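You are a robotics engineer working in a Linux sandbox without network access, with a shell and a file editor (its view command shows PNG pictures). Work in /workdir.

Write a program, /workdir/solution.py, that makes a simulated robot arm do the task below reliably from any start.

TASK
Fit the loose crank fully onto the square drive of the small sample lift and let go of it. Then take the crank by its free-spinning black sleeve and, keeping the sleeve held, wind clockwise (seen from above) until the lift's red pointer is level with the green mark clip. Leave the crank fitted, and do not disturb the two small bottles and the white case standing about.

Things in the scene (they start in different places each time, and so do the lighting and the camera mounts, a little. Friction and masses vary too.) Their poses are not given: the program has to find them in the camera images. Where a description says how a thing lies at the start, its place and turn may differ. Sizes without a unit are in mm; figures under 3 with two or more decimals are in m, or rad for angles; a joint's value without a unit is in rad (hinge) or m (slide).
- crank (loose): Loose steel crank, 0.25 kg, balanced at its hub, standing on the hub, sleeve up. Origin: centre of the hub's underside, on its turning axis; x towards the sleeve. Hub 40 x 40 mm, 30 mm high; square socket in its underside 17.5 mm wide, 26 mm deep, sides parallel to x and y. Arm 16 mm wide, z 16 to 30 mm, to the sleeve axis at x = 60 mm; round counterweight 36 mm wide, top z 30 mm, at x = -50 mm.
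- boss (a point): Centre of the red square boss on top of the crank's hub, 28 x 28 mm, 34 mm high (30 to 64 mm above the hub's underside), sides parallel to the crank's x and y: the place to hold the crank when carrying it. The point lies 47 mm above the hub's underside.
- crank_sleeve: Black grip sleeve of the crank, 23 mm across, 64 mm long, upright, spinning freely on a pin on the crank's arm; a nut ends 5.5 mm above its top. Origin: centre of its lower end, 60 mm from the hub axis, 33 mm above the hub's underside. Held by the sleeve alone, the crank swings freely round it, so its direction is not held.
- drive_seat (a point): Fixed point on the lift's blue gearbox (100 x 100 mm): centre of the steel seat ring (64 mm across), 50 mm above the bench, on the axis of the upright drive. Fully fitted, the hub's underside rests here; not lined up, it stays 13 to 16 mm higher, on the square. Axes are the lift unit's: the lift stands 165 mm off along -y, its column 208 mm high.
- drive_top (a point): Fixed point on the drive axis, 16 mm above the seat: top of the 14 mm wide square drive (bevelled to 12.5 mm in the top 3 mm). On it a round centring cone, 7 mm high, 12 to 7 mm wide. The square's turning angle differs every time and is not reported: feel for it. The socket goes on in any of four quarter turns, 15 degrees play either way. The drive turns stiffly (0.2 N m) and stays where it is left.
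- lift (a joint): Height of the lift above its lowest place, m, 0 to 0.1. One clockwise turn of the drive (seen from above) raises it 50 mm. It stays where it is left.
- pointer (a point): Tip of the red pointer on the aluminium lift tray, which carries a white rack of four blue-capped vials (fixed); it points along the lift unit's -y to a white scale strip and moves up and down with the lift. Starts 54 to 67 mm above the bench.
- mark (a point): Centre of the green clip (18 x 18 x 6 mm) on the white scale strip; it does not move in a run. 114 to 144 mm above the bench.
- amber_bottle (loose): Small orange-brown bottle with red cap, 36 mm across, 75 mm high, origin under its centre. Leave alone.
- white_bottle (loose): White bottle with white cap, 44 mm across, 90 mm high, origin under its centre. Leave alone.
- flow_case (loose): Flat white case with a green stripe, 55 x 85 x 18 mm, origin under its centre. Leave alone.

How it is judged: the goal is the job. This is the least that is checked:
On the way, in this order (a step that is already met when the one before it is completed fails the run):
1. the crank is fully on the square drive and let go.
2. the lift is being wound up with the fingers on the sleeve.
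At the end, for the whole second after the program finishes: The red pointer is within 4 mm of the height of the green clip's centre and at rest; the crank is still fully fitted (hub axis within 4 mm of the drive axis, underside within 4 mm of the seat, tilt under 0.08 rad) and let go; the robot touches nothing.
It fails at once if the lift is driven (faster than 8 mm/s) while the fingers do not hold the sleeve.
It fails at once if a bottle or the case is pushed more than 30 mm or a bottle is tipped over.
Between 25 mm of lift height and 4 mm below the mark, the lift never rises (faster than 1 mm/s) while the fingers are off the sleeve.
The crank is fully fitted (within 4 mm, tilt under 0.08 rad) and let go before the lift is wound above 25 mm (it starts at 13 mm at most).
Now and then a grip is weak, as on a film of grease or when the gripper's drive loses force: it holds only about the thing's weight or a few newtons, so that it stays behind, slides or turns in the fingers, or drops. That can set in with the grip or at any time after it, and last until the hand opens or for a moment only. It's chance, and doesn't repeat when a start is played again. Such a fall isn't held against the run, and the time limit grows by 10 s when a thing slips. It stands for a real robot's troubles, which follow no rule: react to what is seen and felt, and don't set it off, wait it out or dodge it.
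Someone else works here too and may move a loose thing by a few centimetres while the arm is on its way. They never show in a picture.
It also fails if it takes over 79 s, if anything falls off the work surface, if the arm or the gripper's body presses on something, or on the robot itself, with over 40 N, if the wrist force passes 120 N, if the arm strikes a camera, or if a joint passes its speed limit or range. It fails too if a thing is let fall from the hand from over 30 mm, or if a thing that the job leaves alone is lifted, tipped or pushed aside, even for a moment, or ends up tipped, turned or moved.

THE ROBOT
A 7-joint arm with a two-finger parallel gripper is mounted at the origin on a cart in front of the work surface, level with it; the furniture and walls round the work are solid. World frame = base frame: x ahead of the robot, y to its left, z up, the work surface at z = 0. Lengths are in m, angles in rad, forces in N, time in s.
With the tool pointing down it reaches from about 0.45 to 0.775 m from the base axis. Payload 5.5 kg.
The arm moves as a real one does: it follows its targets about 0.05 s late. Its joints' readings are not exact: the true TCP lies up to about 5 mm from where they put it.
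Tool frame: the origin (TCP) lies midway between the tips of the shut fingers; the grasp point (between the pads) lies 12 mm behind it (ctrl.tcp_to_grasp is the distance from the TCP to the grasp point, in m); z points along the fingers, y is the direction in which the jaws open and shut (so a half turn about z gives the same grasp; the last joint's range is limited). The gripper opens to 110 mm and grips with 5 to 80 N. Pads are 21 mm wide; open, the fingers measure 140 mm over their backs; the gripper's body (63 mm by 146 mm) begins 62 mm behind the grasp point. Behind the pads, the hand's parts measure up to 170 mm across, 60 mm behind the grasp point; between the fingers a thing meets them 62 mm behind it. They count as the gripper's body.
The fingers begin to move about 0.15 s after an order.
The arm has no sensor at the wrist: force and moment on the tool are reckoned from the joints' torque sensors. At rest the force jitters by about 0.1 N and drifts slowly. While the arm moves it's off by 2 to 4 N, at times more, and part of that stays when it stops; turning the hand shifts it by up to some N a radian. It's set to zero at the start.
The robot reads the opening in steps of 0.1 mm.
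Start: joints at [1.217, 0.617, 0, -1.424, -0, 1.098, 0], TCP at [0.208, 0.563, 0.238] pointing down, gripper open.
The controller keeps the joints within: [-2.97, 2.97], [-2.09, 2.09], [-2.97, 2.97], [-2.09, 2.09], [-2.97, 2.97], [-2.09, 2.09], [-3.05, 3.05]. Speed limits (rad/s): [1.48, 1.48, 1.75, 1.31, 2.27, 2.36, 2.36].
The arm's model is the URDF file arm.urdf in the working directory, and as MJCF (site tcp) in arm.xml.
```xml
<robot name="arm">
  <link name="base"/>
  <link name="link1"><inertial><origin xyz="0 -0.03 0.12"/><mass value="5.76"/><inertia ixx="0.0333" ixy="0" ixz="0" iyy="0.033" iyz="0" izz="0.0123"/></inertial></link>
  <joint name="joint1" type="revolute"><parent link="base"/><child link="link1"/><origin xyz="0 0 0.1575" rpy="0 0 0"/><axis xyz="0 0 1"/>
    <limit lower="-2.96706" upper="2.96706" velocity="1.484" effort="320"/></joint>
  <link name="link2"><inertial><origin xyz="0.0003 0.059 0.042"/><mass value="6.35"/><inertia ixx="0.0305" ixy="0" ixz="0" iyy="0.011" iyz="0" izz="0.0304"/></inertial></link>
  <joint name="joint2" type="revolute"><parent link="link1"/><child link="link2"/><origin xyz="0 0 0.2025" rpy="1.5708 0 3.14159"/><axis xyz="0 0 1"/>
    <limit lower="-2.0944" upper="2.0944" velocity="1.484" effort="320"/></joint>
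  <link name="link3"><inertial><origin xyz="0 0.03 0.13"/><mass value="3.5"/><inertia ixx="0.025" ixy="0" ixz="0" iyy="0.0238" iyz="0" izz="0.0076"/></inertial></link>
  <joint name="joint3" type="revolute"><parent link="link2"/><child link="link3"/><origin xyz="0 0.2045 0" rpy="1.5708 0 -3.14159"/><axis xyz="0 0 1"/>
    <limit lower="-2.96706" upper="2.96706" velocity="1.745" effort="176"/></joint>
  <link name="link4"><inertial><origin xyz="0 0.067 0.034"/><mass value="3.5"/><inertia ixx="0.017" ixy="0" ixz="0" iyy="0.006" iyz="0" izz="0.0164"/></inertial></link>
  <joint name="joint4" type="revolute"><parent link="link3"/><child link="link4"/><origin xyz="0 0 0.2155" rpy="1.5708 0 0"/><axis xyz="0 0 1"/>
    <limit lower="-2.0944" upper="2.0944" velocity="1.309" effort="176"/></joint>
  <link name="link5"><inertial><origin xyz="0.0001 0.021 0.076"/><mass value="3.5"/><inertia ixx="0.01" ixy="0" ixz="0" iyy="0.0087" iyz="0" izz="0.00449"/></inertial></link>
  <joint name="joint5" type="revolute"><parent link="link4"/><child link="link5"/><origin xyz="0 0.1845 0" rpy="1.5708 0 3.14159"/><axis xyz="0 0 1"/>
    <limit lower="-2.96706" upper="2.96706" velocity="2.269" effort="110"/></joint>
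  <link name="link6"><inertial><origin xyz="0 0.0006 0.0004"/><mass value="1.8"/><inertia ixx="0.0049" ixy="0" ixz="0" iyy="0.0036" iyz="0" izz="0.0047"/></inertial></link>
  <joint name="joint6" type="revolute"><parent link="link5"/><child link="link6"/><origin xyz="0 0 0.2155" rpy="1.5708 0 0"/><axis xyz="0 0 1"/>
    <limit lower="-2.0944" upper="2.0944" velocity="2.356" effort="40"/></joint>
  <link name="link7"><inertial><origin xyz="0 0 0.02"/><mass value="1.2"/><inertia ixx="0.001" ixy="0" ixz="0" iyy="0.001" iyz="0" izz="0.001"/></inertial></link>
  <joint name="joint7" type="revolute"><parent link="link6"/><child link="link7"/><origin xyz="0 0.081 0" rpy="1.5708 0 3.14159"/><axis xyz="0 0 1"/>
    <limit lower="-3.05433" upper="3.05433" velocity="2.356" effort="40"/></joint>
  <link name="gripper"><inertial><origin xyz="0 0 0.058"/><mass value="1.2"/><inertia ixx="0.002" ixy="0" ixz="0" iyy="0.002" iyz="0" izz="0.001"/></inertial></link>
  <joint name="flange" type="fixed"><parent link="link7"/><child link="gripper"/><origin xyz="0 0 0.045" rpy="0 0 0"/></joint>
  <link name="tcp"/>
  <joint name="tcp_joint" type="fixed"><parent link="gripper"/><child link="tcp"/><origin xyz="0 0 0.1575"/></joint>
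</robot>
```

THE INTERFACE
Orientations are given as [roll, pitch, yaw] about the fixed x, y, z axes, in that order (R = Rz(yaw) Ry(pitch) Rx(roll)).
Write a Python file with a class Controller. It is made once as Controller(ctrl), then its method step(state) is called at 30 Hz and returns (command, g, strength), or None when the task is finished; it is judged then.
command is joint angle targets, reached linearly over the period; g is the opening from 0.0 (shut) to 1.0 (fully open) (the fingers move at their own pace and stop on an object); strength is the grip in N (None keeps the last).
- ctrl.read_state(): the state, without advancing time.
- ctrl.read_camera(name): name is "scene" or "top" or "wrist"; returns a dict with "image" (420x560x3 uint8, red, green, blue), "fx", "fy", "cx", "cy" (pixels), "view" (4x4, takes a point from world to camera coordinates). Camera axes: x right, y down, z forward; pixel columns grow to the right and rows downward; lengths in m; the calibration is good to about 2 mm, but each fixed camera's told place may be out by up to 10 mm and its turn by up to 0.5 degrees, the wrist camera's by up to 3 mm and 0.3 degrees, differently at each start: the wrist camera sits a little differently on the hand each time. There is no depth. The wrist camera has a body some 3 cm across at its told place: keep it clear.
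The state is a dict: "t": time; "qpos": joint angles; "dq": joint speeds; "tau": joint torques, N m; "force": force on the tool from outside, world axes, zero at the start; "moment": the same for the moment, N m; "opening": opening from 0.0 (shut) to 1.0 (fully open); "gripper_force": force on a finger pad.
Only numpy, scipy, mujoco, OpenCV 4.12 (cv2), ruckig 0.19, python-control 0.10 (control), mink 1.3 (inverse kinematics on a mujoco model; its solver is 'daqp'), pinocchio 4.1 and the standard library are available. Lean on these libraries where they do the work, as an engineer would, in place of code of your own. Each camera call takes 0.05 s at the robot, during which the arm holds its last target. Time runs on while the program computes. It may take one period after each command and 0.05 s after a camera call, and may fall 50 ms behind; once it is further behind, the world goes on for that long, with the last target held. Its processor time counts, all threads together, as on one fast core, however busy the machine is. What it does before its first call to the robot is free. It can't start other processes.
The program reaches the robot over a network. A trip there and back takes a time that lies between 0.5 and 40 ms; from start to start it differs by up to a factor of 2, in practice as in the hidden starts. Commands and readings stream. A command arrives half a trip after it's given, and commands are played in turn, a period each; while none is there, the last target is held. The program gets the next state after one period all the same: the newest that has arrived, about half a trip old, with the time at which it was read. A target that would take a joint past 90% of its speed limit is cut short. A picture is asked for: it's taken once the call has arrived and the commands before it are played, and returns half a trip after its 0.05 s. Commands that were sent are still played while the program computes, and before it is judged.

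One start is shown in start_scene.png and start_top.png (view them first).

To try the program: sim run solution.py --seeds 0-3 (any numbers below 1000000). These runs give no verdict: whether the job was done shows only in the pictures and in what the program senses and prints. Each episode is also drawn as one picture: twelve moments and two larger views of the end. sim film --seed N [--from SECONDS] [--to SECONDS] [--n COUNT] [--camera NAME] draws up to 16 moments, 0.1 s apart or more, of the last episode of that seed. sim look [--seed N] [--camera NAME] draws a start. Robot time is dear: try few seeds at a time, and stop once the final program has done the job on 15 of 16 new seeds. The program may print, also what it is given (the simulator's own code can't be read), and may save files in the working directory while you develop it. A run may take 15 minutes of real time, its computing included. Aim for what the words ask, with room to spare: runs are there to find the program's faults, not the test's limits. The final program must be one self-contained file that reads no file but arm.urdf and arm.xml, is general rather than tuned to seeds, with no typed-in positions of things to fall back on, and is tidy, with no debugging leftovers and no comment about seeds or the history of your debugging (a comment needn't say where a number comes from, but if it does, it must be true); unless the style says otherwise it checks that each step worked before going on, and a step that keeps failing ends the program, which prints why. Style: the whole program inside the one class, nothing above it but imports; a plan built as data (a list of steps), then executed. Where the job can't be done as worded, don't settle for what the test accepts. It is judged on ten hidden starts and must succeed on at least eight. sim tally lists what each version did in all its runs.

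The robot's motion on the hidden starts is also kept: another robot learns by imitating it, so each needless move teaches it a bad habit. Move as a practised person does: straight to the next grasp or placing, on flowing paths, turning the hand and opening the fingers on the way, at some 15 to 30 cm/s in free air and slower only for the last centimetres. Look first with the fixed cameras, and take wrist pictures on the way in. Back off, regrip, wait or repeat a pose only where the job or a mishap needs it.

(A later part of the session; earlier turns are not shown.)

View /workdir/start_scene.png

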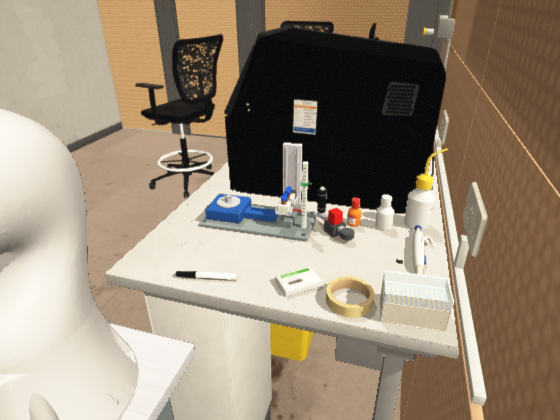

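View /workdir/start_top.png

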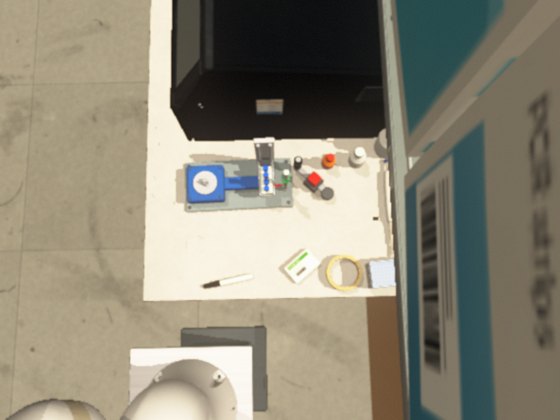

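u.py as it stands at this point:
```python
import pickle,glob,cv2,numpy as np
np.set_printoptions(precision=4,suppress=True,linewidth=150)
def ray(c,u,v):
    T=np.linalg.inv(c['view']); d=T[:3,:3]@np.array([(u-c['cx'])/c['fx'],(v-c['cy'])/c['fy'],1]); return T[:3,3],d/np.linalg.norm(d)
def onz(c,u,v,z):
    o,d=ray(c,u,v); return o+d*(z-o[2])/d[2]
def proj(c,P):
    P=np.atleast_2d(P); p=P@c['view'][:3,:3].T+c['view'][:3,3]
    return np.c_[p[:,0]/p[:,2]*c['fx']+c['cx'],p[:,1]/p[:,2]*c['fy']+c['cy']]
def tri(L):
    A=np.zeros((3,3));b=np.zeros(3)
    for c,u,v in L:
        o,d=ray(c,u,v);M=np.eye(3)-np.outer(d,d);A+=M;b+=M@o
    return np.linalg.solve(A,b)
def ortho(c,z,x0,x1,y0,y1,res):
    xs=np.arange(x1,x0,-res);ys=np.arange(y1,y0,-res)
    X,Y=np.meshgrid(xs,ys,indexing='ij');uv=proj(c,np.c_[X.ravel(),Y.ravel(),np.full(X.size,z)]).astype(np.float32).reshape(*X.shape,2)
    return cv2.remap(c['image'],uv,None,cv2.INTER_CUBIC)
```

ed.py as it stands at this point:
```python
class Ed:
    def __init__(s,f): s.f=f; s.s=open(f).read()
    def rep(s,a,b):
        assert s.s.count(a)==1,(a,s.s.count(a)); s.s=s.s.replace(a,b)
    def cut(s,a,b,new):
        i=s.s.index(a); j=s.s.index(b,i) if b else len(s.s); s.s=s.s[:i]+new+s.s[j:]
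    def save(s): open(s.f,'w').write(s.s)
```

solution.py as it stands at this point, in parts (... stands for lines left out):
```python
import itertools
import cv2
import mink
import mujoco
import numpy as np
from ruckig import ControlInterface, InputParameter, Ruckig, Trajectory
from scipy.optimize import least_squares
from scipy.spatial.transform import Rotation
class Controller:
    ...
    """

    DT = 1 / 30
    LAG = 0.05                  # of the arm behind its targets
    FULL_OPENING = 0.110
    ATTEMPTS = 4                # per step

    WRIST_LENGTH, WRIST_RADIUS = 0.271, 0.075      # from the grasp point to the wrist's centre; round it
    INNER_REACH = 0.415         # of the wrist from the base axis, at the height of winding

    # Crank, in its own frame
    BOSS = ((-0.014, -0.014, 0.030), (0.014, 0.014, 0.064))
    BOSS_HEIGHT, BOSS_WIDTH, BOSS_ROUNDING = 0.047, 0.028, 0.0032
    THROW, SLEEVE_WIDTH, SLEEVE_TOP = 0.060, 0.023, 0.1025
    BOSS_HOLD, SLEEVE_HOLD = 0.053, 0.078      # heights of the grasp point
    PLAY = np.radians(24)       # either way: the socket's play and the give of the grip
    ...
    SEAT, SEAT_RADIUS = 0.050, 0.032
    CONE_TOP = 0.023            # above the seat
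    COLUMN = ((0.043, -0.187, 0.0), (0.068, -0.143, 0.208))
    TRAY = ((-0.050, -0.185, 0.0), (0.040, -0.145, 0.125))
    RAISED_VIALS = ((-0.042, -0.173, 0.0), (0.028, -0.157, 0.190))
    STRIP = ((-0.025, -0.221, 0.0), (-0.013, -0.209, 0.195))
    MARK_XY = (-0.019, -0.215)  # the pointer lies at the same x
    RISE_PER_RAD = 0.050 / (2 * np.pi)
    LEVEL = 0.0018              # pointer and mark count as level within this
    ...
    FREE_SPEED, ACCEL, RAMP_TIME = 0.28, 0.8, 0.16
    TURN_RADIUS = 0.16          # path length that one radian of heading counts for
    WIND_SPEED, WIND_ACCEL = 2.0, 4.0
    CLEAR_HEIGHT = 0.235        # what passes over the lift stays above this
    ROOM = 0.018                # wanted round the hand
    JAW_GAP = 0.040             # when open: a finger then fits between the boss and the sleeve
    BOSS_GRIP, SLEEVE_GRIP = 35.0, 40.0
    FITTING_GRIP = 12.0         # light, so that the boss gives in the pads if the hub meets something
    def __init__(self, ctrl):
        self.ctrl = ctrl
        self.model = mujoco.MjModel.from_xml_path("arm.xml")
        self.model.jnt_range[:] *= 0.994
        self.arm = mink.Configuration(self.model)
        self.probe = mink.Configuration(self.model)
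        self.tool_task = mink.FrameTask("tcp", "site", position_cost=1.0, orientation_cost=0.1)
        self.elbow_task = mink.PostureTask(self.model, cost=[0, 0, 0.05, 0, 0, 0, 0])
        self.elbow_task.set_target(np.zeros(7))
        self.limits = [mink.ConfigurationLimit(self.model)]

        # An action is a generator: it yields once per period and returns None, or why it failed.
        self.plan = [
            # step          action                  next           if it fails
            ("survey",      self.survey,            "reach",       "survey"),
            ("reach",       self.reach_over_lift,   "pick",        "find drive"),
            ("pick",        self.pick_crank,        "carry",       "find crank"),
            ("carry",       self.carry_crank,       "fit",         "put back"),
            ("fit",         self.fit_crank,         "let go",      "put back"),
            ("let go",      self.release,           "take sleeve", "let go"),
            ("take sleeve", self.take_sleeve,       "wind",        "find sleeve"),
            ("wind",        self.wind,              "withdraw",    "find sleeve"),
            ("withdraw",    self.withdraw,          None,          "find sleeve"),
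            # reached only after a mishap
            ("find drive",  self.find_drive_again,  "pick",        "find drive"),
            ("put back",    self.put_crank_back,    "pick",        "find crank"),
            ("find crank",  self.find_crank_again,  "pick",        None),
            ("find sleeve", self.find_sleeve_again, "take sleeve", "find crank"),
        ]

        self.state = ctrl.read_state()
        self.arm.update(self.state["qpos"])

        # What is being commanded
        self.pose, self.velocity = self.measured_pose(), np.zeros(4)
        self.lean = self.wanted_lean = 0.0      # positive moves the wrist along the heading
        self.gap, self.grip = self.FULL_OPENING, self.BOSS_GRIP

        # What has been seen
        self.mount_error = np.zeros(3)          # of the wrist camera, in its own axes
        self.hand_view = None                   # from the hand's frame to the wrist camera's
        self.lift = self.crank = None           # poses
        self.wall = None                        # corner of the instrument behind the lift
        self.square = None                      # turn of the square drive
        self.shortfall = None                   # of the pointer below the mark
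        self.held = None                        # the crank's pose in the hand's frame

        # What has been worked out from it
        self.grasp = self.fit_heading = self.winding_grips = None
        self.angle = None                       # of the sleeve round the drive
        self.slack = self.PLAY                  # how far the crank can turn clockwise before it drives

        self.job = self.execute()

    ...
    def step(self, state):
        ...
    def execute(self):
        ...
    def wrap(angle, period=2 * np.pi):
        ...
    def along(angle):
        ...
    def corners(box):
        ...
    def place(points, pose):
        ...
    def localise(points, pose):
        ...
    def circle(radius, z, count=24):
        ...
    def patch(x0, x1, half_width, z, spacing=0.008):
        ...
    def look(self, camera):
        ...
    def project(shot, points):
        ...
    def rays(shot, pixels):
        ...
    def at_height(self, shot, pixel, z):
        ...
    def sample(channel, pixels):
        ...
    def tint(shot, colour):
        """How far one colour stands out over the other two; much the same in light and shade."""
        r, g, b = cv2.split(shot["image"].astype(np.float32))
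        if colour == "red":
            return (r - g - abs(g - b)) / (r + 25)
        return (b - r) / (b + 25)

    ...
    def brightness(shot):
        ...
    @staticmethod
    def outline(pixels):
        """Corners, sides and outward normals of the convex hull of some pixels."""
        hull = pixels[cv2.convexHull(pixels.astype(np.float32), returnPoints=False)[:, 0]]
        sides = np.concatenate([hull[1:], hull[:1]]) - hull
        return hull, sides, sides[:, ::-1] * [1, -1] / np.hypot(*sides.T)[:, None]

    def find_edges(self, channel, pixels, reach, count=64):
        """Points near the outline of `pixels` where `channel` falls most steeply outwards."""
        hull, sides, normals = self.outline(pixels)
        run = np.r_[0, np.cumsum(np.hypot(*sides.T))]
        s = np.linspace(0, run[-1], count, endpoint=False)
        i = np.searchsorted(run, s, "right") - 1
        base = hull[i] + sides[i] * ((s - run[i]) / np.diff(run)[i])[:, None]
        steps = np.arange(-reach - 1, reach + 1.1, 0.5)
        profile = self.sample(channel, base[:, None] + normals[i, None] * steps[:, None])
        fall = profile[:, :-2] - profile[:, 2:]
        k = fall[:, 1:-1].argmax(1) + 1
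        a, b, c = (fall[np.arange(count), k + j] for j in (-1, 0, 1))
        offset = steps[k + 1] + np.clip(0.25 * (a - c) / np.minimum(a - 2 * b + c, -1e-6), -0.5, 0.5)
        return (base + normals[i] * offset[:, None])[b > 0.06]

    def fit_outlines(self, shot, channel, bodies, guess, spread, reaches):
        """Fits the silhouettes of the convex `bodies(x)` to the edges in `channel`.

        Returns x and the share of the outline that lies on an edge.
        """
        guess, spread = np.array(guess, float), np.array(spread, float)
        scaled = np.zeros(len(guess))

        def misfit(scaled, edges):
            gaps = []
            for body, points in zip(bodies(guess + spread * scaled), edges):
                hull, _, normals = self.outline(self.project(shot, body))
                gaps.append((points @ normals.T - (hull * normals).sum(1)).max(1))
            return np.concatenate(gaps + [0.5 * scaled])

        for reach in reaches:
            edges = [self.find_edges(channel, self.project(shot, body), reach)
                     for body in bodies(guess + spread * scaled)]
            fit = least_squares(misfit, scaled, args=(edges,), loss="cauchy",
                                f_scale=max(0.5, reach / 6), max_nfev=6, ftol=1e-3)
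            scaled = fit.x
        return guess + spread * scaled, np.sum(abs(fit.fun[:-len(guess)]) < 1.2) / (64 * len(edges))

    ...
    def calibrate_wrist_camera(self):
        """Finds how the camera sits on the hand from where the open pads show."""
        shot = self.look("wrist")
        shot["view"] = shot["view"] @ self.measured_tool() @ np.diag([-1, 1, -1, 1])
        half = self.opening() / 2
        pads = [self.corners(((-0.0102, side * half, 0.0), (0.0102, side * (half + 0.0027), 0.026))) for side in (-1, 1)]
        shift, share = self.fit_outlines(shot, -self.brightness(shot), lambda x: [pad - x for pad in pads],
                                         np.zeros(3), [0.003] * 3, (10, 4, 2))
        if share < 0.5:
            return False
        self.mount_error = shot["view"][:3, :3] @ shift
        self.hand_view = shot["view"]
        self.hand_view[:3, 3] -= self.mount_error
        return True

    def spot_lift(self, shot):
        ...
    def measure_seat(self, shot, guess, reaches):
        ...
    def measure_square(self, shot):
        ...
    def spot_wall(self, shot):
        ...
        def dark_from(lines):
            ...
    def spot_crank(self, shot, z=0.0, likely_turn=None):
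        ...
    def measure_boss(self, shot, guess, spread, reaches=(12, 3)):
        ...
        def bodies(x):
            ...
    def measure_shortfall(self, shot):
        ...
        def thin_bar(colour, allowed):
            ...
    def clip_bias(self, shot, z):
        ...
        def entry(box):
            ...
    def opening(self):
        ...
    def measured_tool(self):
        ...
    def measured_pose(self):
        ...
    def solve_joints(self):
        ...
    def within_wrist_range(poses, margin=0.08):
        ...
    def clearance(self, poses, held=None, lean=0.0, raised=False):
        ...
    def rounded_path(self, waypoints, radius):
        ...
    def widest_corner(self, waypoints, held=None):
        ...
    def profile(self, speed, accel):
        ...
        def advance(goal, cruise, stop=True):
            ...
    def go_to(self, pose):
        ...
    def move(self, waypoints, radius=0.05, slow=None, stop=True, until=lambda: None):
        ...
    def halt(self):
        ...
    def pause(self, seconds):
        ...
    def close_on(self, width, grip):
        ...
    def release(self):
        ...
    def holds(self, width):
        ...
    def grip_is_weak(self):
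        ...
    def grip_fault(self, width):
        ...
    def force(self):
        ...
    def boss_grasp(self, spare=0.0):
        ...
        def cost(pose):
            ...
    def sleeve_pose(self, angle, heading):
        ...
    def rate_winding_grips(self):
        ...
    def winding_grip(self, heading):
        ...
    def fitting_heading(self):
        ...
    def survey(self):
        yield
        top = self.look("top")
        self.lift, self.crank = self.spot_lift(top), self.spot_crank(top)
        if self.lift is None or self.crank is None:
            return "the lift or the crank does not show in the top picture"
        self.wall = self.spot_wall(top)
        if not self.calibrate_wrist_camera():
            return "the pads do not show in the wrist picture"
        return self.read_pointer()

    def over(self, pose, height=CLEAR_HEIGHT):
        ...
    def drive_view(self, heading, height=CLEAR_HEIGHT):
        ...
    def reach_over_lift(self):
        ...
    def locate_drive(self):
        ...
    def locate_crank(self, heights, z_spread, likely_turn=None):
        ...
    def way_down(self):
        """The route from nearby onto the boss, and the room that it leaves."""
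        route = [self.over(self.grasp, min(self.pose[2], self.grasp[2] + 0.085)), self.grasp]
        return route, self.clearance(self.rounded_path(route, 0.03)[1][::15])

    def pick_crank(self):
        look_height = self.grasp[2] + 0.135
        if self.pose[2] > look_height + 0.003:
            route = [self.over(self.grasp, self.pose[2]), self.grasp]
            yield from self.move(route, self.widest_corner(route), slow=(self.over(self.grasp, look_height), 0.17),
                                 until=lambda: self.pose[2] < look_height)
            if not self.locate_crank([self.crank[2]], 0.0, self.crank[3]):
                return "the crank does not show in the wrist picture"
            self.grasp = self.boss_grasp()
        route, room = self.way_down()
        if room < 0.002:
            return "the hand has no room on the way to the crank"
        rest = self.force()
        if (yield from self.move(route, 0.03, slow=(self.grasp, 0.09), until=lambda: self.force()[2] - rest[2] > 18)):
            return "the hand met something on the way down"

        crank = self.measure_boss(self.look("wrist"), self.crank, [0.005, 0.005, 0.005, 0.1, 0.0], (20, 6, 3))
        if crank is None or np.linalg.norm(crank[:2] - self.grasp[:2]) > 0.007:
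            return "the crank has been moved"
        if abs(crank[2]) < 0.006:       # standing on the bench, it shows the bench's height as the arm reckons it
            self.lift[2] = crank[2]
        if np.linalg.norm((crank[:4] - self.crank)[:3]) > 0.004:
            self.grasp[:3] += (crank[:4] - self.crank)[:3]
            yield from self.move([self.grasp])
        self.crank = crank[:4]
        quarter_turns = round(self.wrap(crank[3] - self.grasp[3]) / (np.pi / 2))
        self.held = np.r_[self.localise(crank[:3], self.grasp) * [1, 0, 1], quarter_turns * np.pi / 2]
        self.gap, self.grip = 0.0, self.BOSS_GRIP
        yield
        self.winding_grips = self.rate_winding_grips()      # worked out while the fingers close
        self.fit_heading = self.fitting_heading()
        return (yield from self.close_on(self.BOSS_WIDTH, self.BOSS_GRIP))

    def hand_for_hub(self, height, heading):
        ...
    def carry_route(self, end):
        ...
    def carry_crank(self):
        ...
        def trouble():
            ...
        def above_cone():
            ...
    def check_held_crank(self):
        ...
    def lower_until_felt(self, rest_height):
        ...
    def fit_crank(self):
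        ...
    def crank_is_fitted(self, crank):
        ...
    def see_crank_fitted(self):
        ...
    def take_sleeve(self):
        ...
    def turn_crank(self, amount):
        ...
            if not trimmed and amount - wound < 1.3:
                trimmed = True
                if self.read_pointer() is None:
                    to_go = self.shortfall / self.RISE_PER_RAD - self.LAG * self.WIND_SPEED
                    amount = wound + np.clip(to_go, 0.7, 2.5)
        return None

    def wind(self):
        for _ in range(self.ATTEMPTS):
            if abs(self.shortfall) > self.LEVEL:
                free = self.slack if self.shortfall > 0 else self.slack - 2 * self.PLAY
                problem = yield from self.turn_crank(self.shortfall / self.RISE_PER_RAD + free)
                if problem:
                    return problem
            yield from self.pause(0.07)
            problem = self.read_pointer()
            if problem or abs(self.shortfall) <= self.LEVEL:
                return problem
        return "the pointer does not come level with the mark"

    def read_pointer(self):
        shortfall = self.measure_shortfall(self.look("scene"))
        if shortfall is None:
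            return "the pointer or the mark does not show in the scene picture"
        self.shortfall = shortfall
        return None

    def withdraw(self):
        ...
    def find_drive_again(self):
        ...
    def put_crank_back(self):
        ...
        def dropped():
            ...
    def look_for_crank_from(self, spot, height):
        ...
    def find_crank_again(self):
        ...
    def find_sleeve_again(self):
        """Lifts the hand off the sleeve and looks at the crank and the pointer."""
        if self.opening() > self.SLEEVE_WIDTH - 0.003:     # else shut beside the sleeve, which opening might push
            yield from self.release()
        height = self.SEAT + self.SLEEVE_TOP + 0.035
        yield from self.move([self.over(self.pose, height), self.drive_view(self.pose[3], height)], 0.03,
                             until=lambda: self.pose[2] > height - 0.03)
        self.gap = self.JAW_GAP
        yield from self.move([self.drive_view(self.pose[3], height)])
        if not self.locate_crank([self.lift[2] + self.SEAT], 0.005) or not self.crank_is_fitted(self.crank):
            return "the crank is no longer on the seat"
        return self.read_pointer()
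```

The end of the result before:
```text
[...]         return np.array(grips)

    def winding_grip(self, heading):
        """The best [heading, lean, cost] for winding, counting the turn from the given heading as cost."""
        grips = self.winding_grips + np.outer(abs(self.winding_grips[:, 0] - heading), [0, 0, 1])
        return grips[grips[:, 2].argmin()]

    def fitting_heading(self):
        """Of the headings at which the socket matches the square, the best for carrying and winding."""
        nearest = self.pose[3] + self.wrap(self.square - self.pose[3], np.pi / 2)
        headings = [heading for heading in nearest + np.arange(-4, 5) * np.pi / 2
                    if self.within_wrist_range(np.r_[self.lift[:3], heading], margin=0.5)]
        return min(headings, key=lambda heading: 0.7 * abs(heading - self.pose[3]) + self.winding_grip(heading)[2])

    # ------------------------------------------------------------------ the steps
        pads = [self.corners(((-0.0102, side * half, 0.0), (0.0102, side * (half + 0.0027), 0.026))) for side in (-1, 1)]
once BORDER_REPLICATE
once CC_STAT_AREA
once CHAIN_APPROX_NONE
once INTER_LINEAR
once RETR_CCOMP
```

```bash
cd /workdir; python -c "
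from u import *
for f,t in (('1734_5306',4.2),('1910_5003',3.7),('2138_4927',3.8),('2259_4928',4.2),('2308_5043',3.4),('2468_4915',3.6),('1780_5278',4.1),('2538_5062',4.1),('2219_5049',3.5),('2508_4924',3.9),('2522_5022',3.6),('2350_4959',4.0),('1916_4842',3.6)):
    P,L=pickle.load(open(f'd/r{f}.pkl','rb'));c=[c for c in P if c['phase']=='pick'][0];k=c['vars']['crank']
    l=min(L,key=lambda l:abs(l['st']['t']-t));print(f,t,'pic',round(c['t'],2),'dist',np.linalg.norm(l['meas'][:3]-k[:3]).round(3),'z',l['meas'][2].round(3),'xy',np.linalg.norm(l['meas'][:2]-k[:2]).round(3))"
```

```text
1734_5306 4.2 pic 4.21 dist 0.179 z 0.179 xy 0.011
1910_5003 3.7 pic 4.28 dist 0.277 z 0.235 xy 0.146
2138_4927 3.8 pic 4.35 dist 0.272 z 0.235 xy 0.136
2259_4928 4.2 pic 4.34 dist 0.211 z 0.208 xy 0.033
2308_5043 3.4 pic 4.15 dist 0.278 z 0.235 xy 0.148
2468_4915 3.6 pic 4.37 dist 0.286 z 0.235 xy 0.162
1780_5278 4.1 pic 4.47 dist 0.237 z 0.228 xy 0.066
2538_5062 4.1 pic 4.34 dist 0.215 z 0.212 xy 0.037
2219_5049 3.5 pic 4.32 dist 0.299 z 0.235 xy 0.185
2508_4924 3.9 pic 4.61 dist 0.283 z 0.235 xy 0.157
2522_5022 3.6 pic 4.38 dist 0.295 z 0.235 xy 0.178
2350_4959 4.0 pic 4.08 dist 0.198 z 0.197 xy 0.022
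1916_4842 3.6 pic 4.27 dist 0.276 z 0.235 xy 0.145
```

```bash
cd /workdir; python - <<'E'
from ed import Ed
e=Ed('solution.py');rep=e.rep;cut=e.cut
rep("look_height = self.grasp[2] + 0.135","look_height = self.grasp[2] + 0.10      # as late as leaves room to swerve above the sleeve")
rep("look_height), 0.17)","look_height), 0.14)")
rep('''        route = [self.over(self.grasp, min(self.pose[2], self.grasp[2] + 0.085)), self.grasp]
        return route,''','''        route = [self.grasp]
        if np.linalg.norm((self.grasp - self.pose) * [1, 1, 0, self.THROW]) > 0.005:
            route.insert(0, self.over(self.grasp, min(self.pose[2], self.grasp[2] + 0.08)))
        return route,''')
rep('''            return "the pads do not show in the wrist picture"
        return self.read_pointer()''','''            return "the pads do not show in the wrist picture"
        return None''')
cut("    def wind(self)","    def read_pointer",'''    def wind(self):
        for _ in range(self.ATTEMPTS):
            problem = self.read_pointer()
            if problem or abs(self.shortfall) <= self.LEVEL:
                return problem
            free = self.slack if self.shortfall > 0 else self.slack - 2 * self.PLAY
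            problem = yield from self.turn_crank(self.shortfall / self.RISE_PER_RAD + free)
            if problem:
                return problem
            yield from self.pause(0.07)
        return "the pointer does not come level with the mark"

''')
rep('''            return "the crank is no longer on the seat"
        return self.read_pointer()''','''            return "the crank is no longer on the seat"
        return None''')
rep("looks at the crank and the pointer.","looks where the crank is.")
rep("        pads = [self.corners(((-0.0102, side * half, 0.0), (0.0102, side * (half + 0.0027), 0.026))) for side in (-1, 1)]","        pad = self.corners(((-0.0102, half, 0.0), (0.0102, half + 0.0027, 0.026)))")
rep("lambda x: [pad - x for pad in pads],","lambda x: [pad - x, pad * [1, -1, 1] - x],")
rep('''"""How far one colour stands out over the other two; much''','''"""How red or blue each pixel is; much''')
rep("reach, count=64):","reach, count):")
rep("self.project(shot, body), reach)","self.project(shot, body), reach, count)")
rep("        scaled = np.zeros(len(guess))\n","        scaled, count = np.zeros(len(guess)), 64\n")
rep("/ (64 * len(edges))","/ (count * len(edges))")
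rep("        Returns x and the share of the outline that lies on an edge.","        x may stray from the guess by about its spread; edges are sought within each of the reaches\n        (pixels) in turn. Returns x and the share of the outline that lies on an edge.")
rep("        self.model.jnt_range[:] *= 0.994\n","        self.model.jnt_range[:] *= 0.994        # keep off the stops\n")
rep("    WRIST_LENGTH, WRIST_RADIUS = 0.271, 0.075      # from the grasp point to the wrist's centre; round it\n","    WRIST_LENGTH = 0.271        # from the grasp point to the wrist's centre\n    WRIST_RADIUS = 0.075\n")
e.save()
E
awk 'length>120' solution.py; sim run solution.py --seeds 1000-1007 | grep -v drawn
```

```text
seed 1000: ran (20.85 s)
  peaks (forces smoothed over 0.04 s; joint_speed as a share of its limit): {'wrist_N': 22.11, 'joint_speed': 0.74}; upsets: ['crank was moved 30 mm at 3.9 s']
  printed:
    19.5 s: done, pointer +0.3 mm from the mark.
seed 1001: ran (21.95 s)
  peaks (forces smoothed over 0.04 s; joint_speed as a share of its limit): {'wrist_N': 23.86, 'joint_speed': 0.51}; upsets: ['crank was moved 31 mm at 4.8 s']
  printed:
    20.6 s: done, pointer +0.8 mm from the mark.
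seed 1002: ran (23.62 s)
  peaks (forces smoothed over 0.04 s; joint_speed as a share of its limit): {'wrist_N': 25.22, 'joint_speed': 0.73}
  printed:
    22.3 s: done, pointer +0.5 mm from the mark.
seed 1003: ran (21.52 s)
  peaks (forces smoothed over 0.04 s; joint_speed as a share of its limit): {'wrist_N': 25.63, 'joint_speed': 0.44}; upsets: ['crank was moved 34 mm at 4.0 s']
  printed:
    20.2 s: done, pointer +0.1 mm from the mark.
seed 1004: ran (21.4 s)
  peaks (forces smoothed over 0.04 s; joint_speed as a share of its limit): {'wrist_N': 20.92, 'joint_speed': 0.45}; upsets: ['crank was moved 32 mm at 4.3 s']
  printed:
    20.0 s: done, pointer +0.0 mm from the mark.
seed 1005: ran (20.73 s)
  peaks (forces smoothed over 0.04 s; joint_speed as a share of its limit): {'wrist_N': 24.5, 'joint_speed': 0.44}
  printed:
    19.4 s: done, pointer +0.2 mm from the mark.
seed 1006: ran (22.49 s)
  peaks (forces smoothed over 0.04 s; joint_speed as a share of its limit): {'wrist_N': 21.92, 'joint_speed': 0.74}; upsets: ['crank was moved 27 mm at 4.4 s']
  printed:
    21.1 s: done, pointer +0.8 mm from the mark.
seed 1007: ran (20.97 s)
  peaks (forces smoothed over 0.04 s; joint_speed as a share of its limit): {'wrist_N': 22.17, 'joint_speed': 0.48}; upsets: ['crank was moved 19 mm at 4.0 s']
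  printed:
    19.6 s: done, pointer +0.5 mm from the mark.
8 run
```

```bash
cd /workdir; sim run solution.py --seeds 1008-1015 | grep -v drawn; python -c "
import cv2,glob,numpy as np
I=[cv2.imread(glob.glob(f'pics/film_*_{s}.png')[0]) for s in range(1000,1016)]
W=[cv2.resize(i[675:,:600],(400,300)) for i in I]
cv2.imwrite('d/w.png',np.vstack([np.hstack(W[i:i+4]) for i in range(0,16,4)]))
S=[np.vstack([cv2.resize(i[75:165,85:235],(300,180),interpolation=2),cv2.resize(i[525:615,985:1135],(300,180),interpolation=2)]) for i in I]+[np.zeros((360,300,3),np.uint8)]*2
cv2.imwrite('d/z.png',np.vstack([np.hstack(S[i:i+6]) for i in range(0,18,6)]))"; sim tally | tail -8
```

View /workdir/d/w.png

View /workdir/d/z.png

```text
seed 1008: ran (19.86 s)
  peaks (forces smoothed over 0.04 s; joint_speed as a share of its limit): {'wrist_N': 22.25, 'joint_speed': 0.44}; upsets: ['crank was moved 19 mm at 3.6 s']
  printed:
    18.5 s: done, pointer +0.6 mm from the mark.
seed 1009: ran (19.32 s)
  peaks (forces smoothed over 0.04 s; joint_speed as a share of its limit): {'wrist_N': 20.6, 'joint_speed': 0.43}; upsets: ['crank was moved 32 mm at 3.8 s']
  printed:
    18.0 s: done, pointer +0.2 mm from the mark.
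seed 1010: ran (20.11 s)
  peaks (forces smoothed over 0.04 s; joint_speed as a share of its limit): {'wrist_N': 20.98, 'joint_speed': 0.47}
  printed:
    18.7 s: done, pointer +0.4 mm from the mark.
seed 1011: ran (20.68 s)
  peaks (forces smoothed over 0.04 s; joint_speed as a share of its limit): {'wrist_N': 20.93, 'joint_speed': 0.52}; upsets: ['crank was moved 32 mm at 4.4 s']
  printed:
    19.3 s: done, pointer +0.7 mm from the mark.
seed 1012: ran (20.05 s)
  peaks (forces smoothed over 0.04 s; joint_speed as a share of its limit): {'wrist_N': 21.77, 'joint_speed': 0.47}
  printed:
    18.7 s: done, pointer +1.1 mm from the mark.
seed 1013: ran (19.3 s)
  peaks (forces smoothed over 0.04 s; joint_speed as a share of its limit): {'wrist_N': 20.31, 'joint_speed': 0.47}; upsets: ['crank was moved 30 mm at 4.0 s']
  printed:
    17.9 s: done, pointer +0.6 mm from the mark.
seed 1014: ran (25.7 s)
  peaks (forces smoothed over 0.04 s; joint_speed as a share of its limit): {'wrist_N': 19.73, 'joint_speed': 0.73}
  printed:
    24.3 s: done, pointer +0.3 mm from the mark.
seed 1015: ran (19.52 s)
  peaks (forces smoothed over 0.04 s; joint_speed as a share of its limit): {'wrist_N': 25.08, 'joint_speed': 0.45}; upsets: ['crank was moved 29 mm at 4.0 s']
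  printed:
    18.2 s: done, pointer +1.4 mm from the mark.
8 run
version 7, dev.py: 1 runs, on seeds 21; peak wrist force 20 N, highest fall 0 mm, largest shift of a thing to be left alone 0 mm
version 8, dev.py: 1 runs, on seeds 22; peak wrist force 21 N, highest fall 0 mm, largest shift of a thing to be left alone 0 mm
version 9, dev.py: 3 runs, on seeds 23-25; peak wrist force 6 N, highest fall 140 mm, largest shift of a thing to be left alone 8 mm
version 10, dev.py: 12 runs, on seeds 26-37; peak wrist force 48 N, highest fall 0 mm, largest shift of a thing to be left alone 6 mm
version 11, dev.py: 7 runs, on seeds 14,23,25,32-33,35-36; peak wrist force 24 N, highest fall 0 mm, largest shift of a thing to be left alone 0 mm
version 12, dev.py: 2 runs, on seeds 38-39; peak wrist force 120 N, highest fall 21 mm, largest shift of a thing to be left alone 0 mm
version 13, dev.py: 2 runs, on seeds 38-39; peak wrist force 22 N, highest fall 0 mm, largest shift of a thing to be left alone 0 mm
version 14, solution.py as it stands: 16 runs, on seeds 1000-1015; peak wrist force 26 N, highest fall 0 mm, largest shift of a thing to be left alone 0 mm
```

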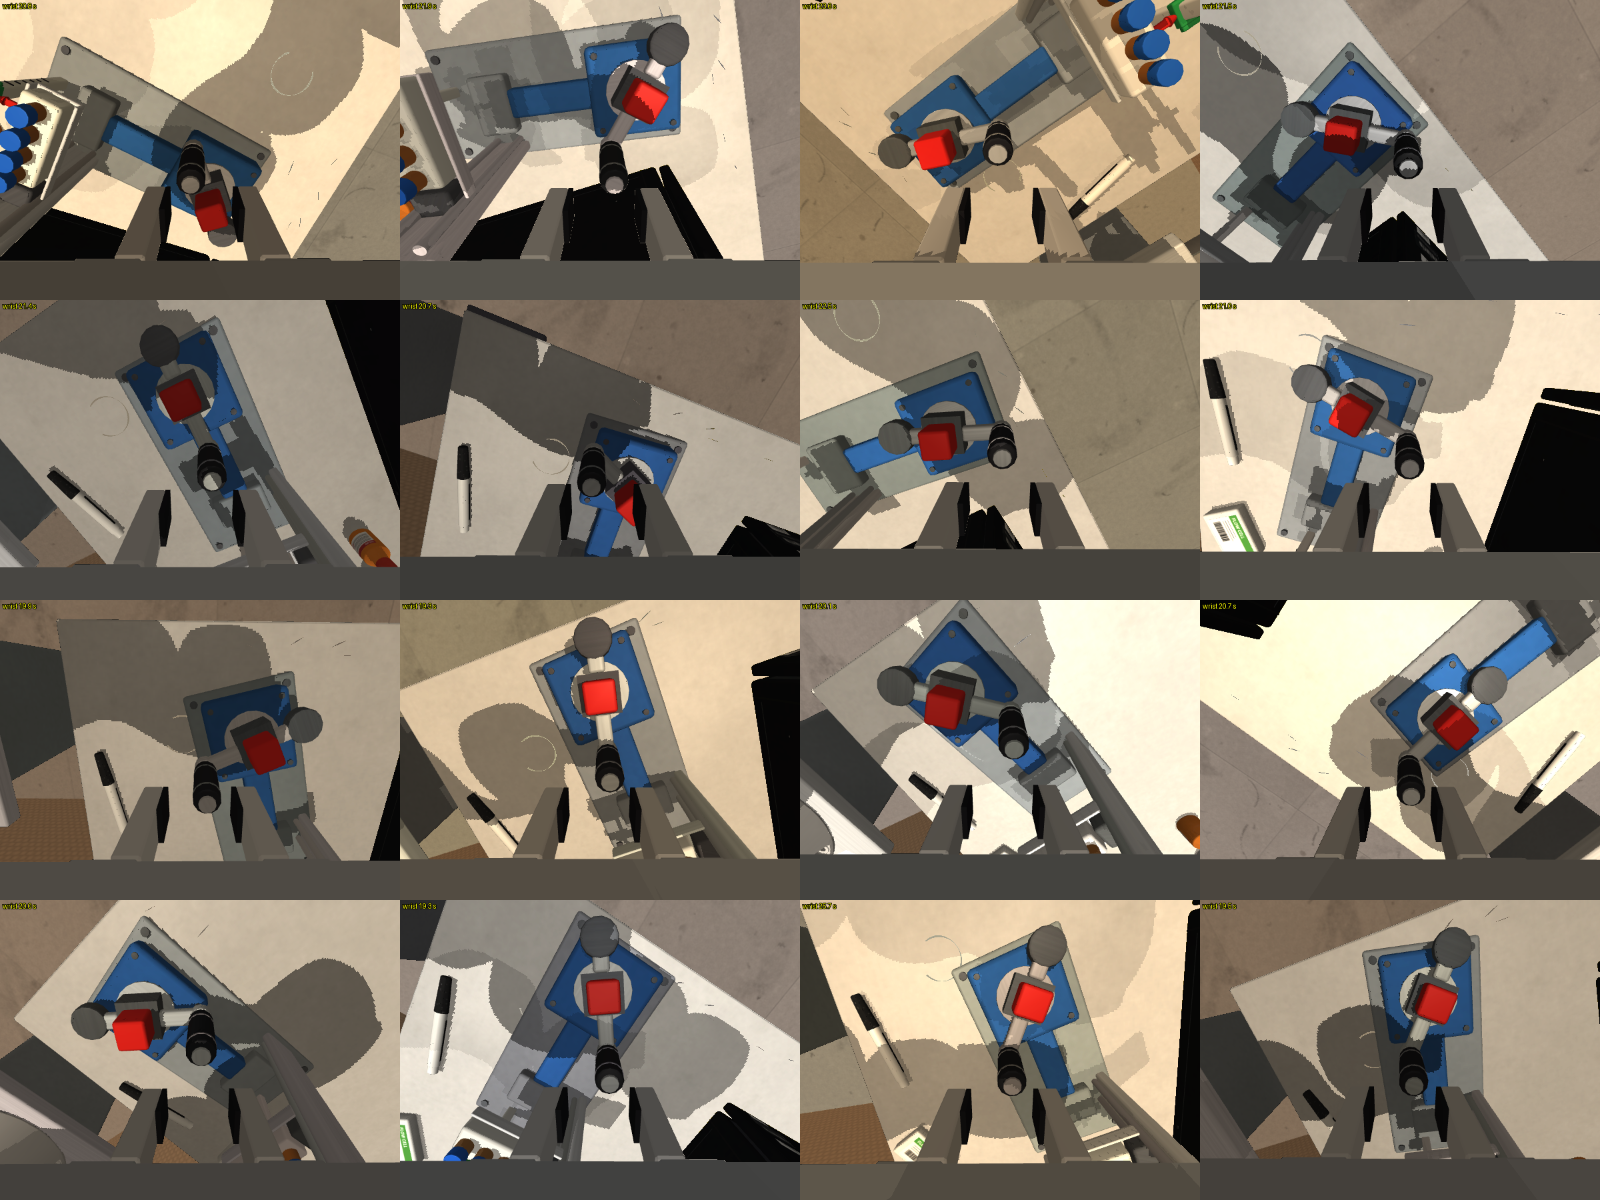

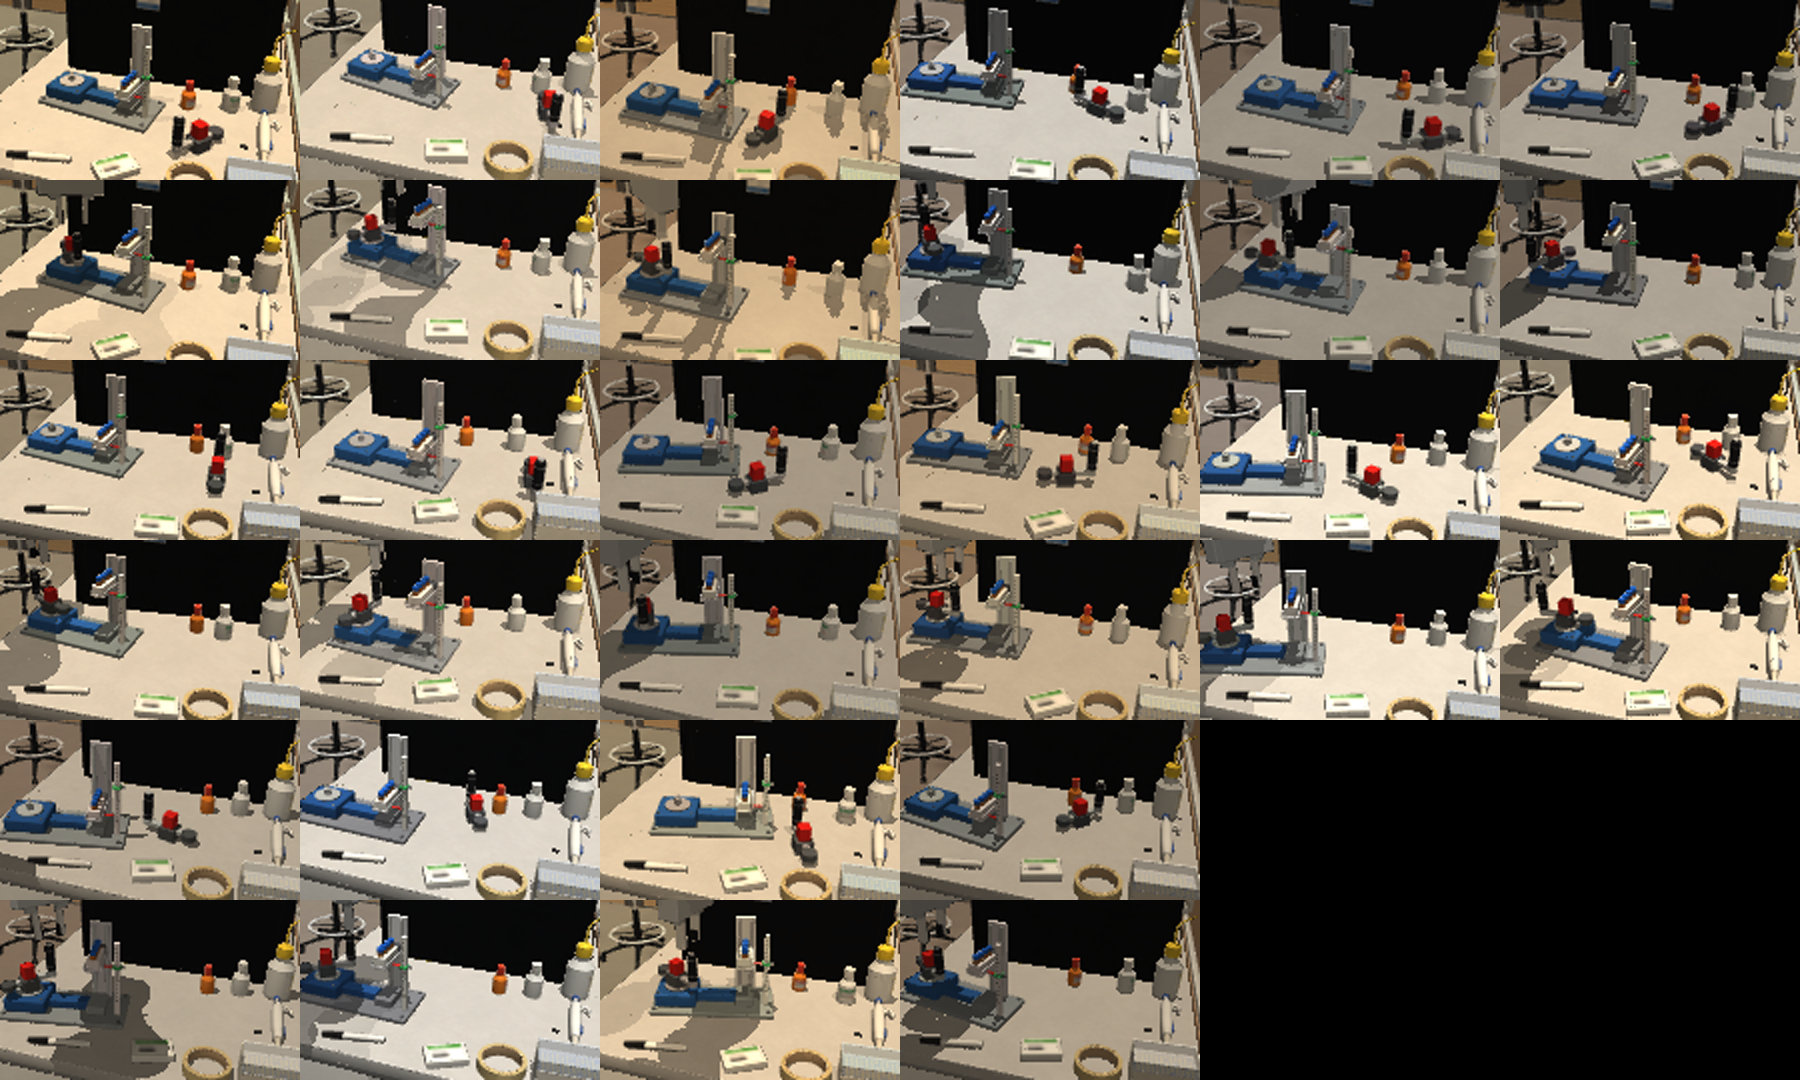

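```bash
cd /workdir; sim film --seed 1014 --from 8 --to 17 --n 16 --camera wrist; sim film --seed 1002 --from 8 --to 17 --n 16 --camera wrist; python -c "
import cv2,glob,numpy as np
cv2.imwrite('d/w.png',np.hstack([cv2.resize(cv2.imread(glob.glob(f'pics/part_*_{s}.png')[0]),(900,675)) for s in (1014,1002)]))"; sim tally; grep -n -i -E 'dbg|seed|todo' solution.py; wc -l solution.py
```

View /workdir/d/w.png

```text
picture: /workdir/pics/part_2_1014.png
picture: /workdir/pics/part_3_1002.png
versions 1-2: 34 runs
version 3, dev.py: 2 runs, on seeds 0-1; peak wrist force 9 N, highest fall 0 mm, largest shift of a thing to be left alone 0 mm
version 4, dev.py: 2 runs, on seeds 0-1; peak wrist force 70 N, highest fall 0 mm, largest shift of a thing to be left alone 0 mm
version 5, dev.py: 6 runs, on seeds 8-13; peak wrist force 46 N, highest fall 0 mm, largest shift of a thing to be left alone 0 mm
version 6, dev.py: 8 runs, on seeds 9,14-20; peak wrist force 24 N, highest fall 0 mm, largest shift of a thing to be left alone 0 mm
version 7, dev.py: 1 runs, on seeds 21; peak wrist force 20 N, highest fall 0 mm, largest shift of a thing to be left alone 0 mm
version 8, dev.py: 1 runs, on seeds 22; peak wrist force 21 N, highest fall 0 mm, largest shift of a thing to be left alone 0 mm
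version 9, dev.py: 3 runs, on seeds 23-25; peak wrist force 6 N, highest fall 140 mm, largest shift of a thing to be left alone 8 mm
version 10, dev.py: 12 runs, on seeds 26-37; peak wrist force 48 N, highest fall 0 mm, largest shift of a thing to be left alone 6 mm
version 11, dev.py: 7 runs, on seeds 14,23,25,32-33,35-36; peak wrist force 24 N, highest fall 0 mm, largest shift of a thing to be left alone 0 mm
version 12, dev.py: 2 runs, on seeds 38-39; peak wrist force 120 N, highest fall 21 mm, largest shift of a thing to be left alone 0 mm
version 13, dev.py: 2 runs, on seeds 38-39; peak wrist force 22 N, highest fall 0 mm, largest shift of a thing to be left alone 0 mm
version 14, solution.py as it stands: 16 runs, on seeds 1000-1015; peak wrist force 26 N, highest fall 0 mm, largest shift of a thing to be left alone 0 mm
950 solution.py
```

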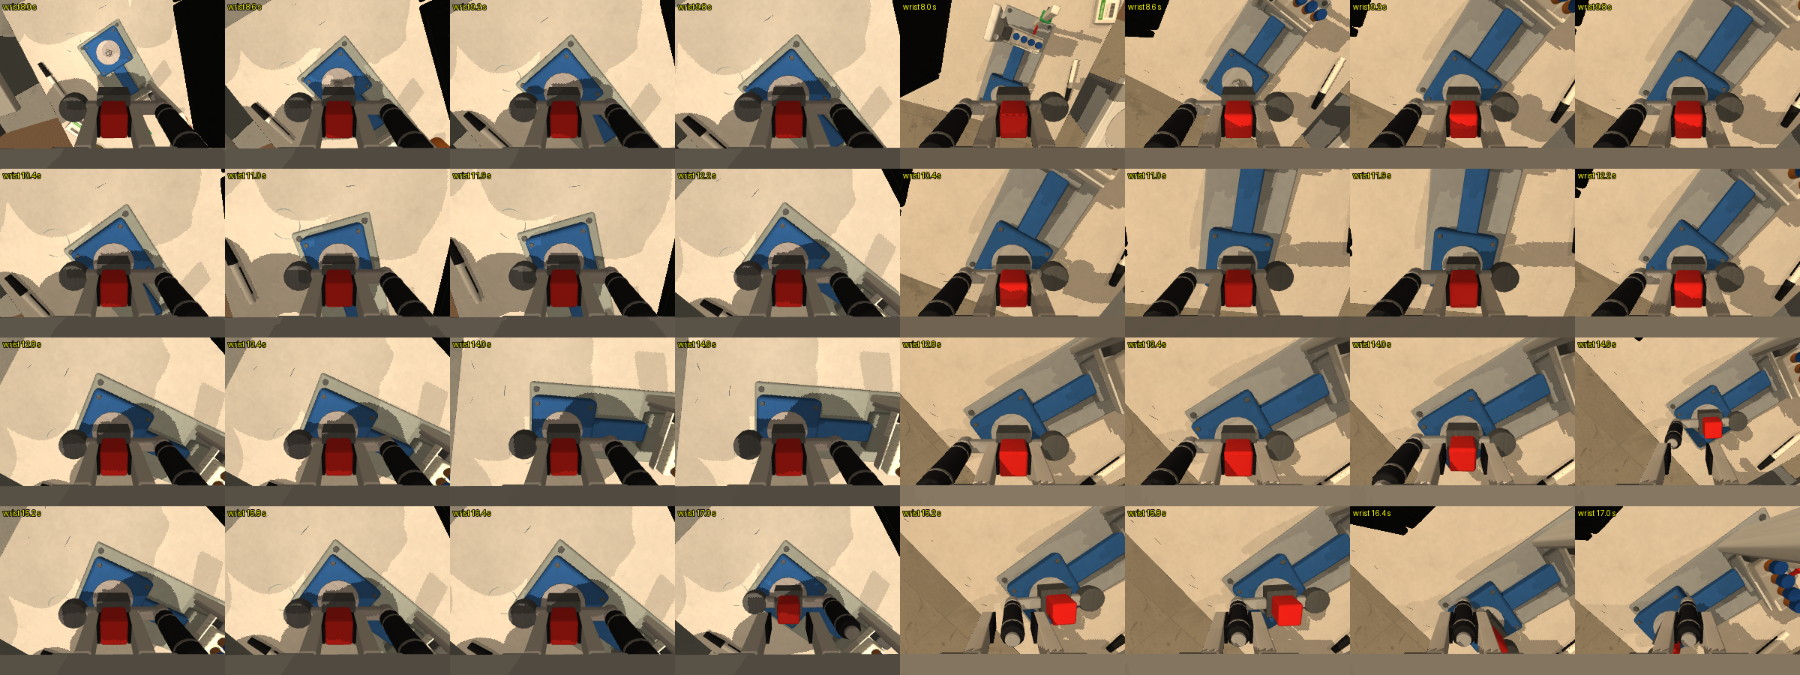

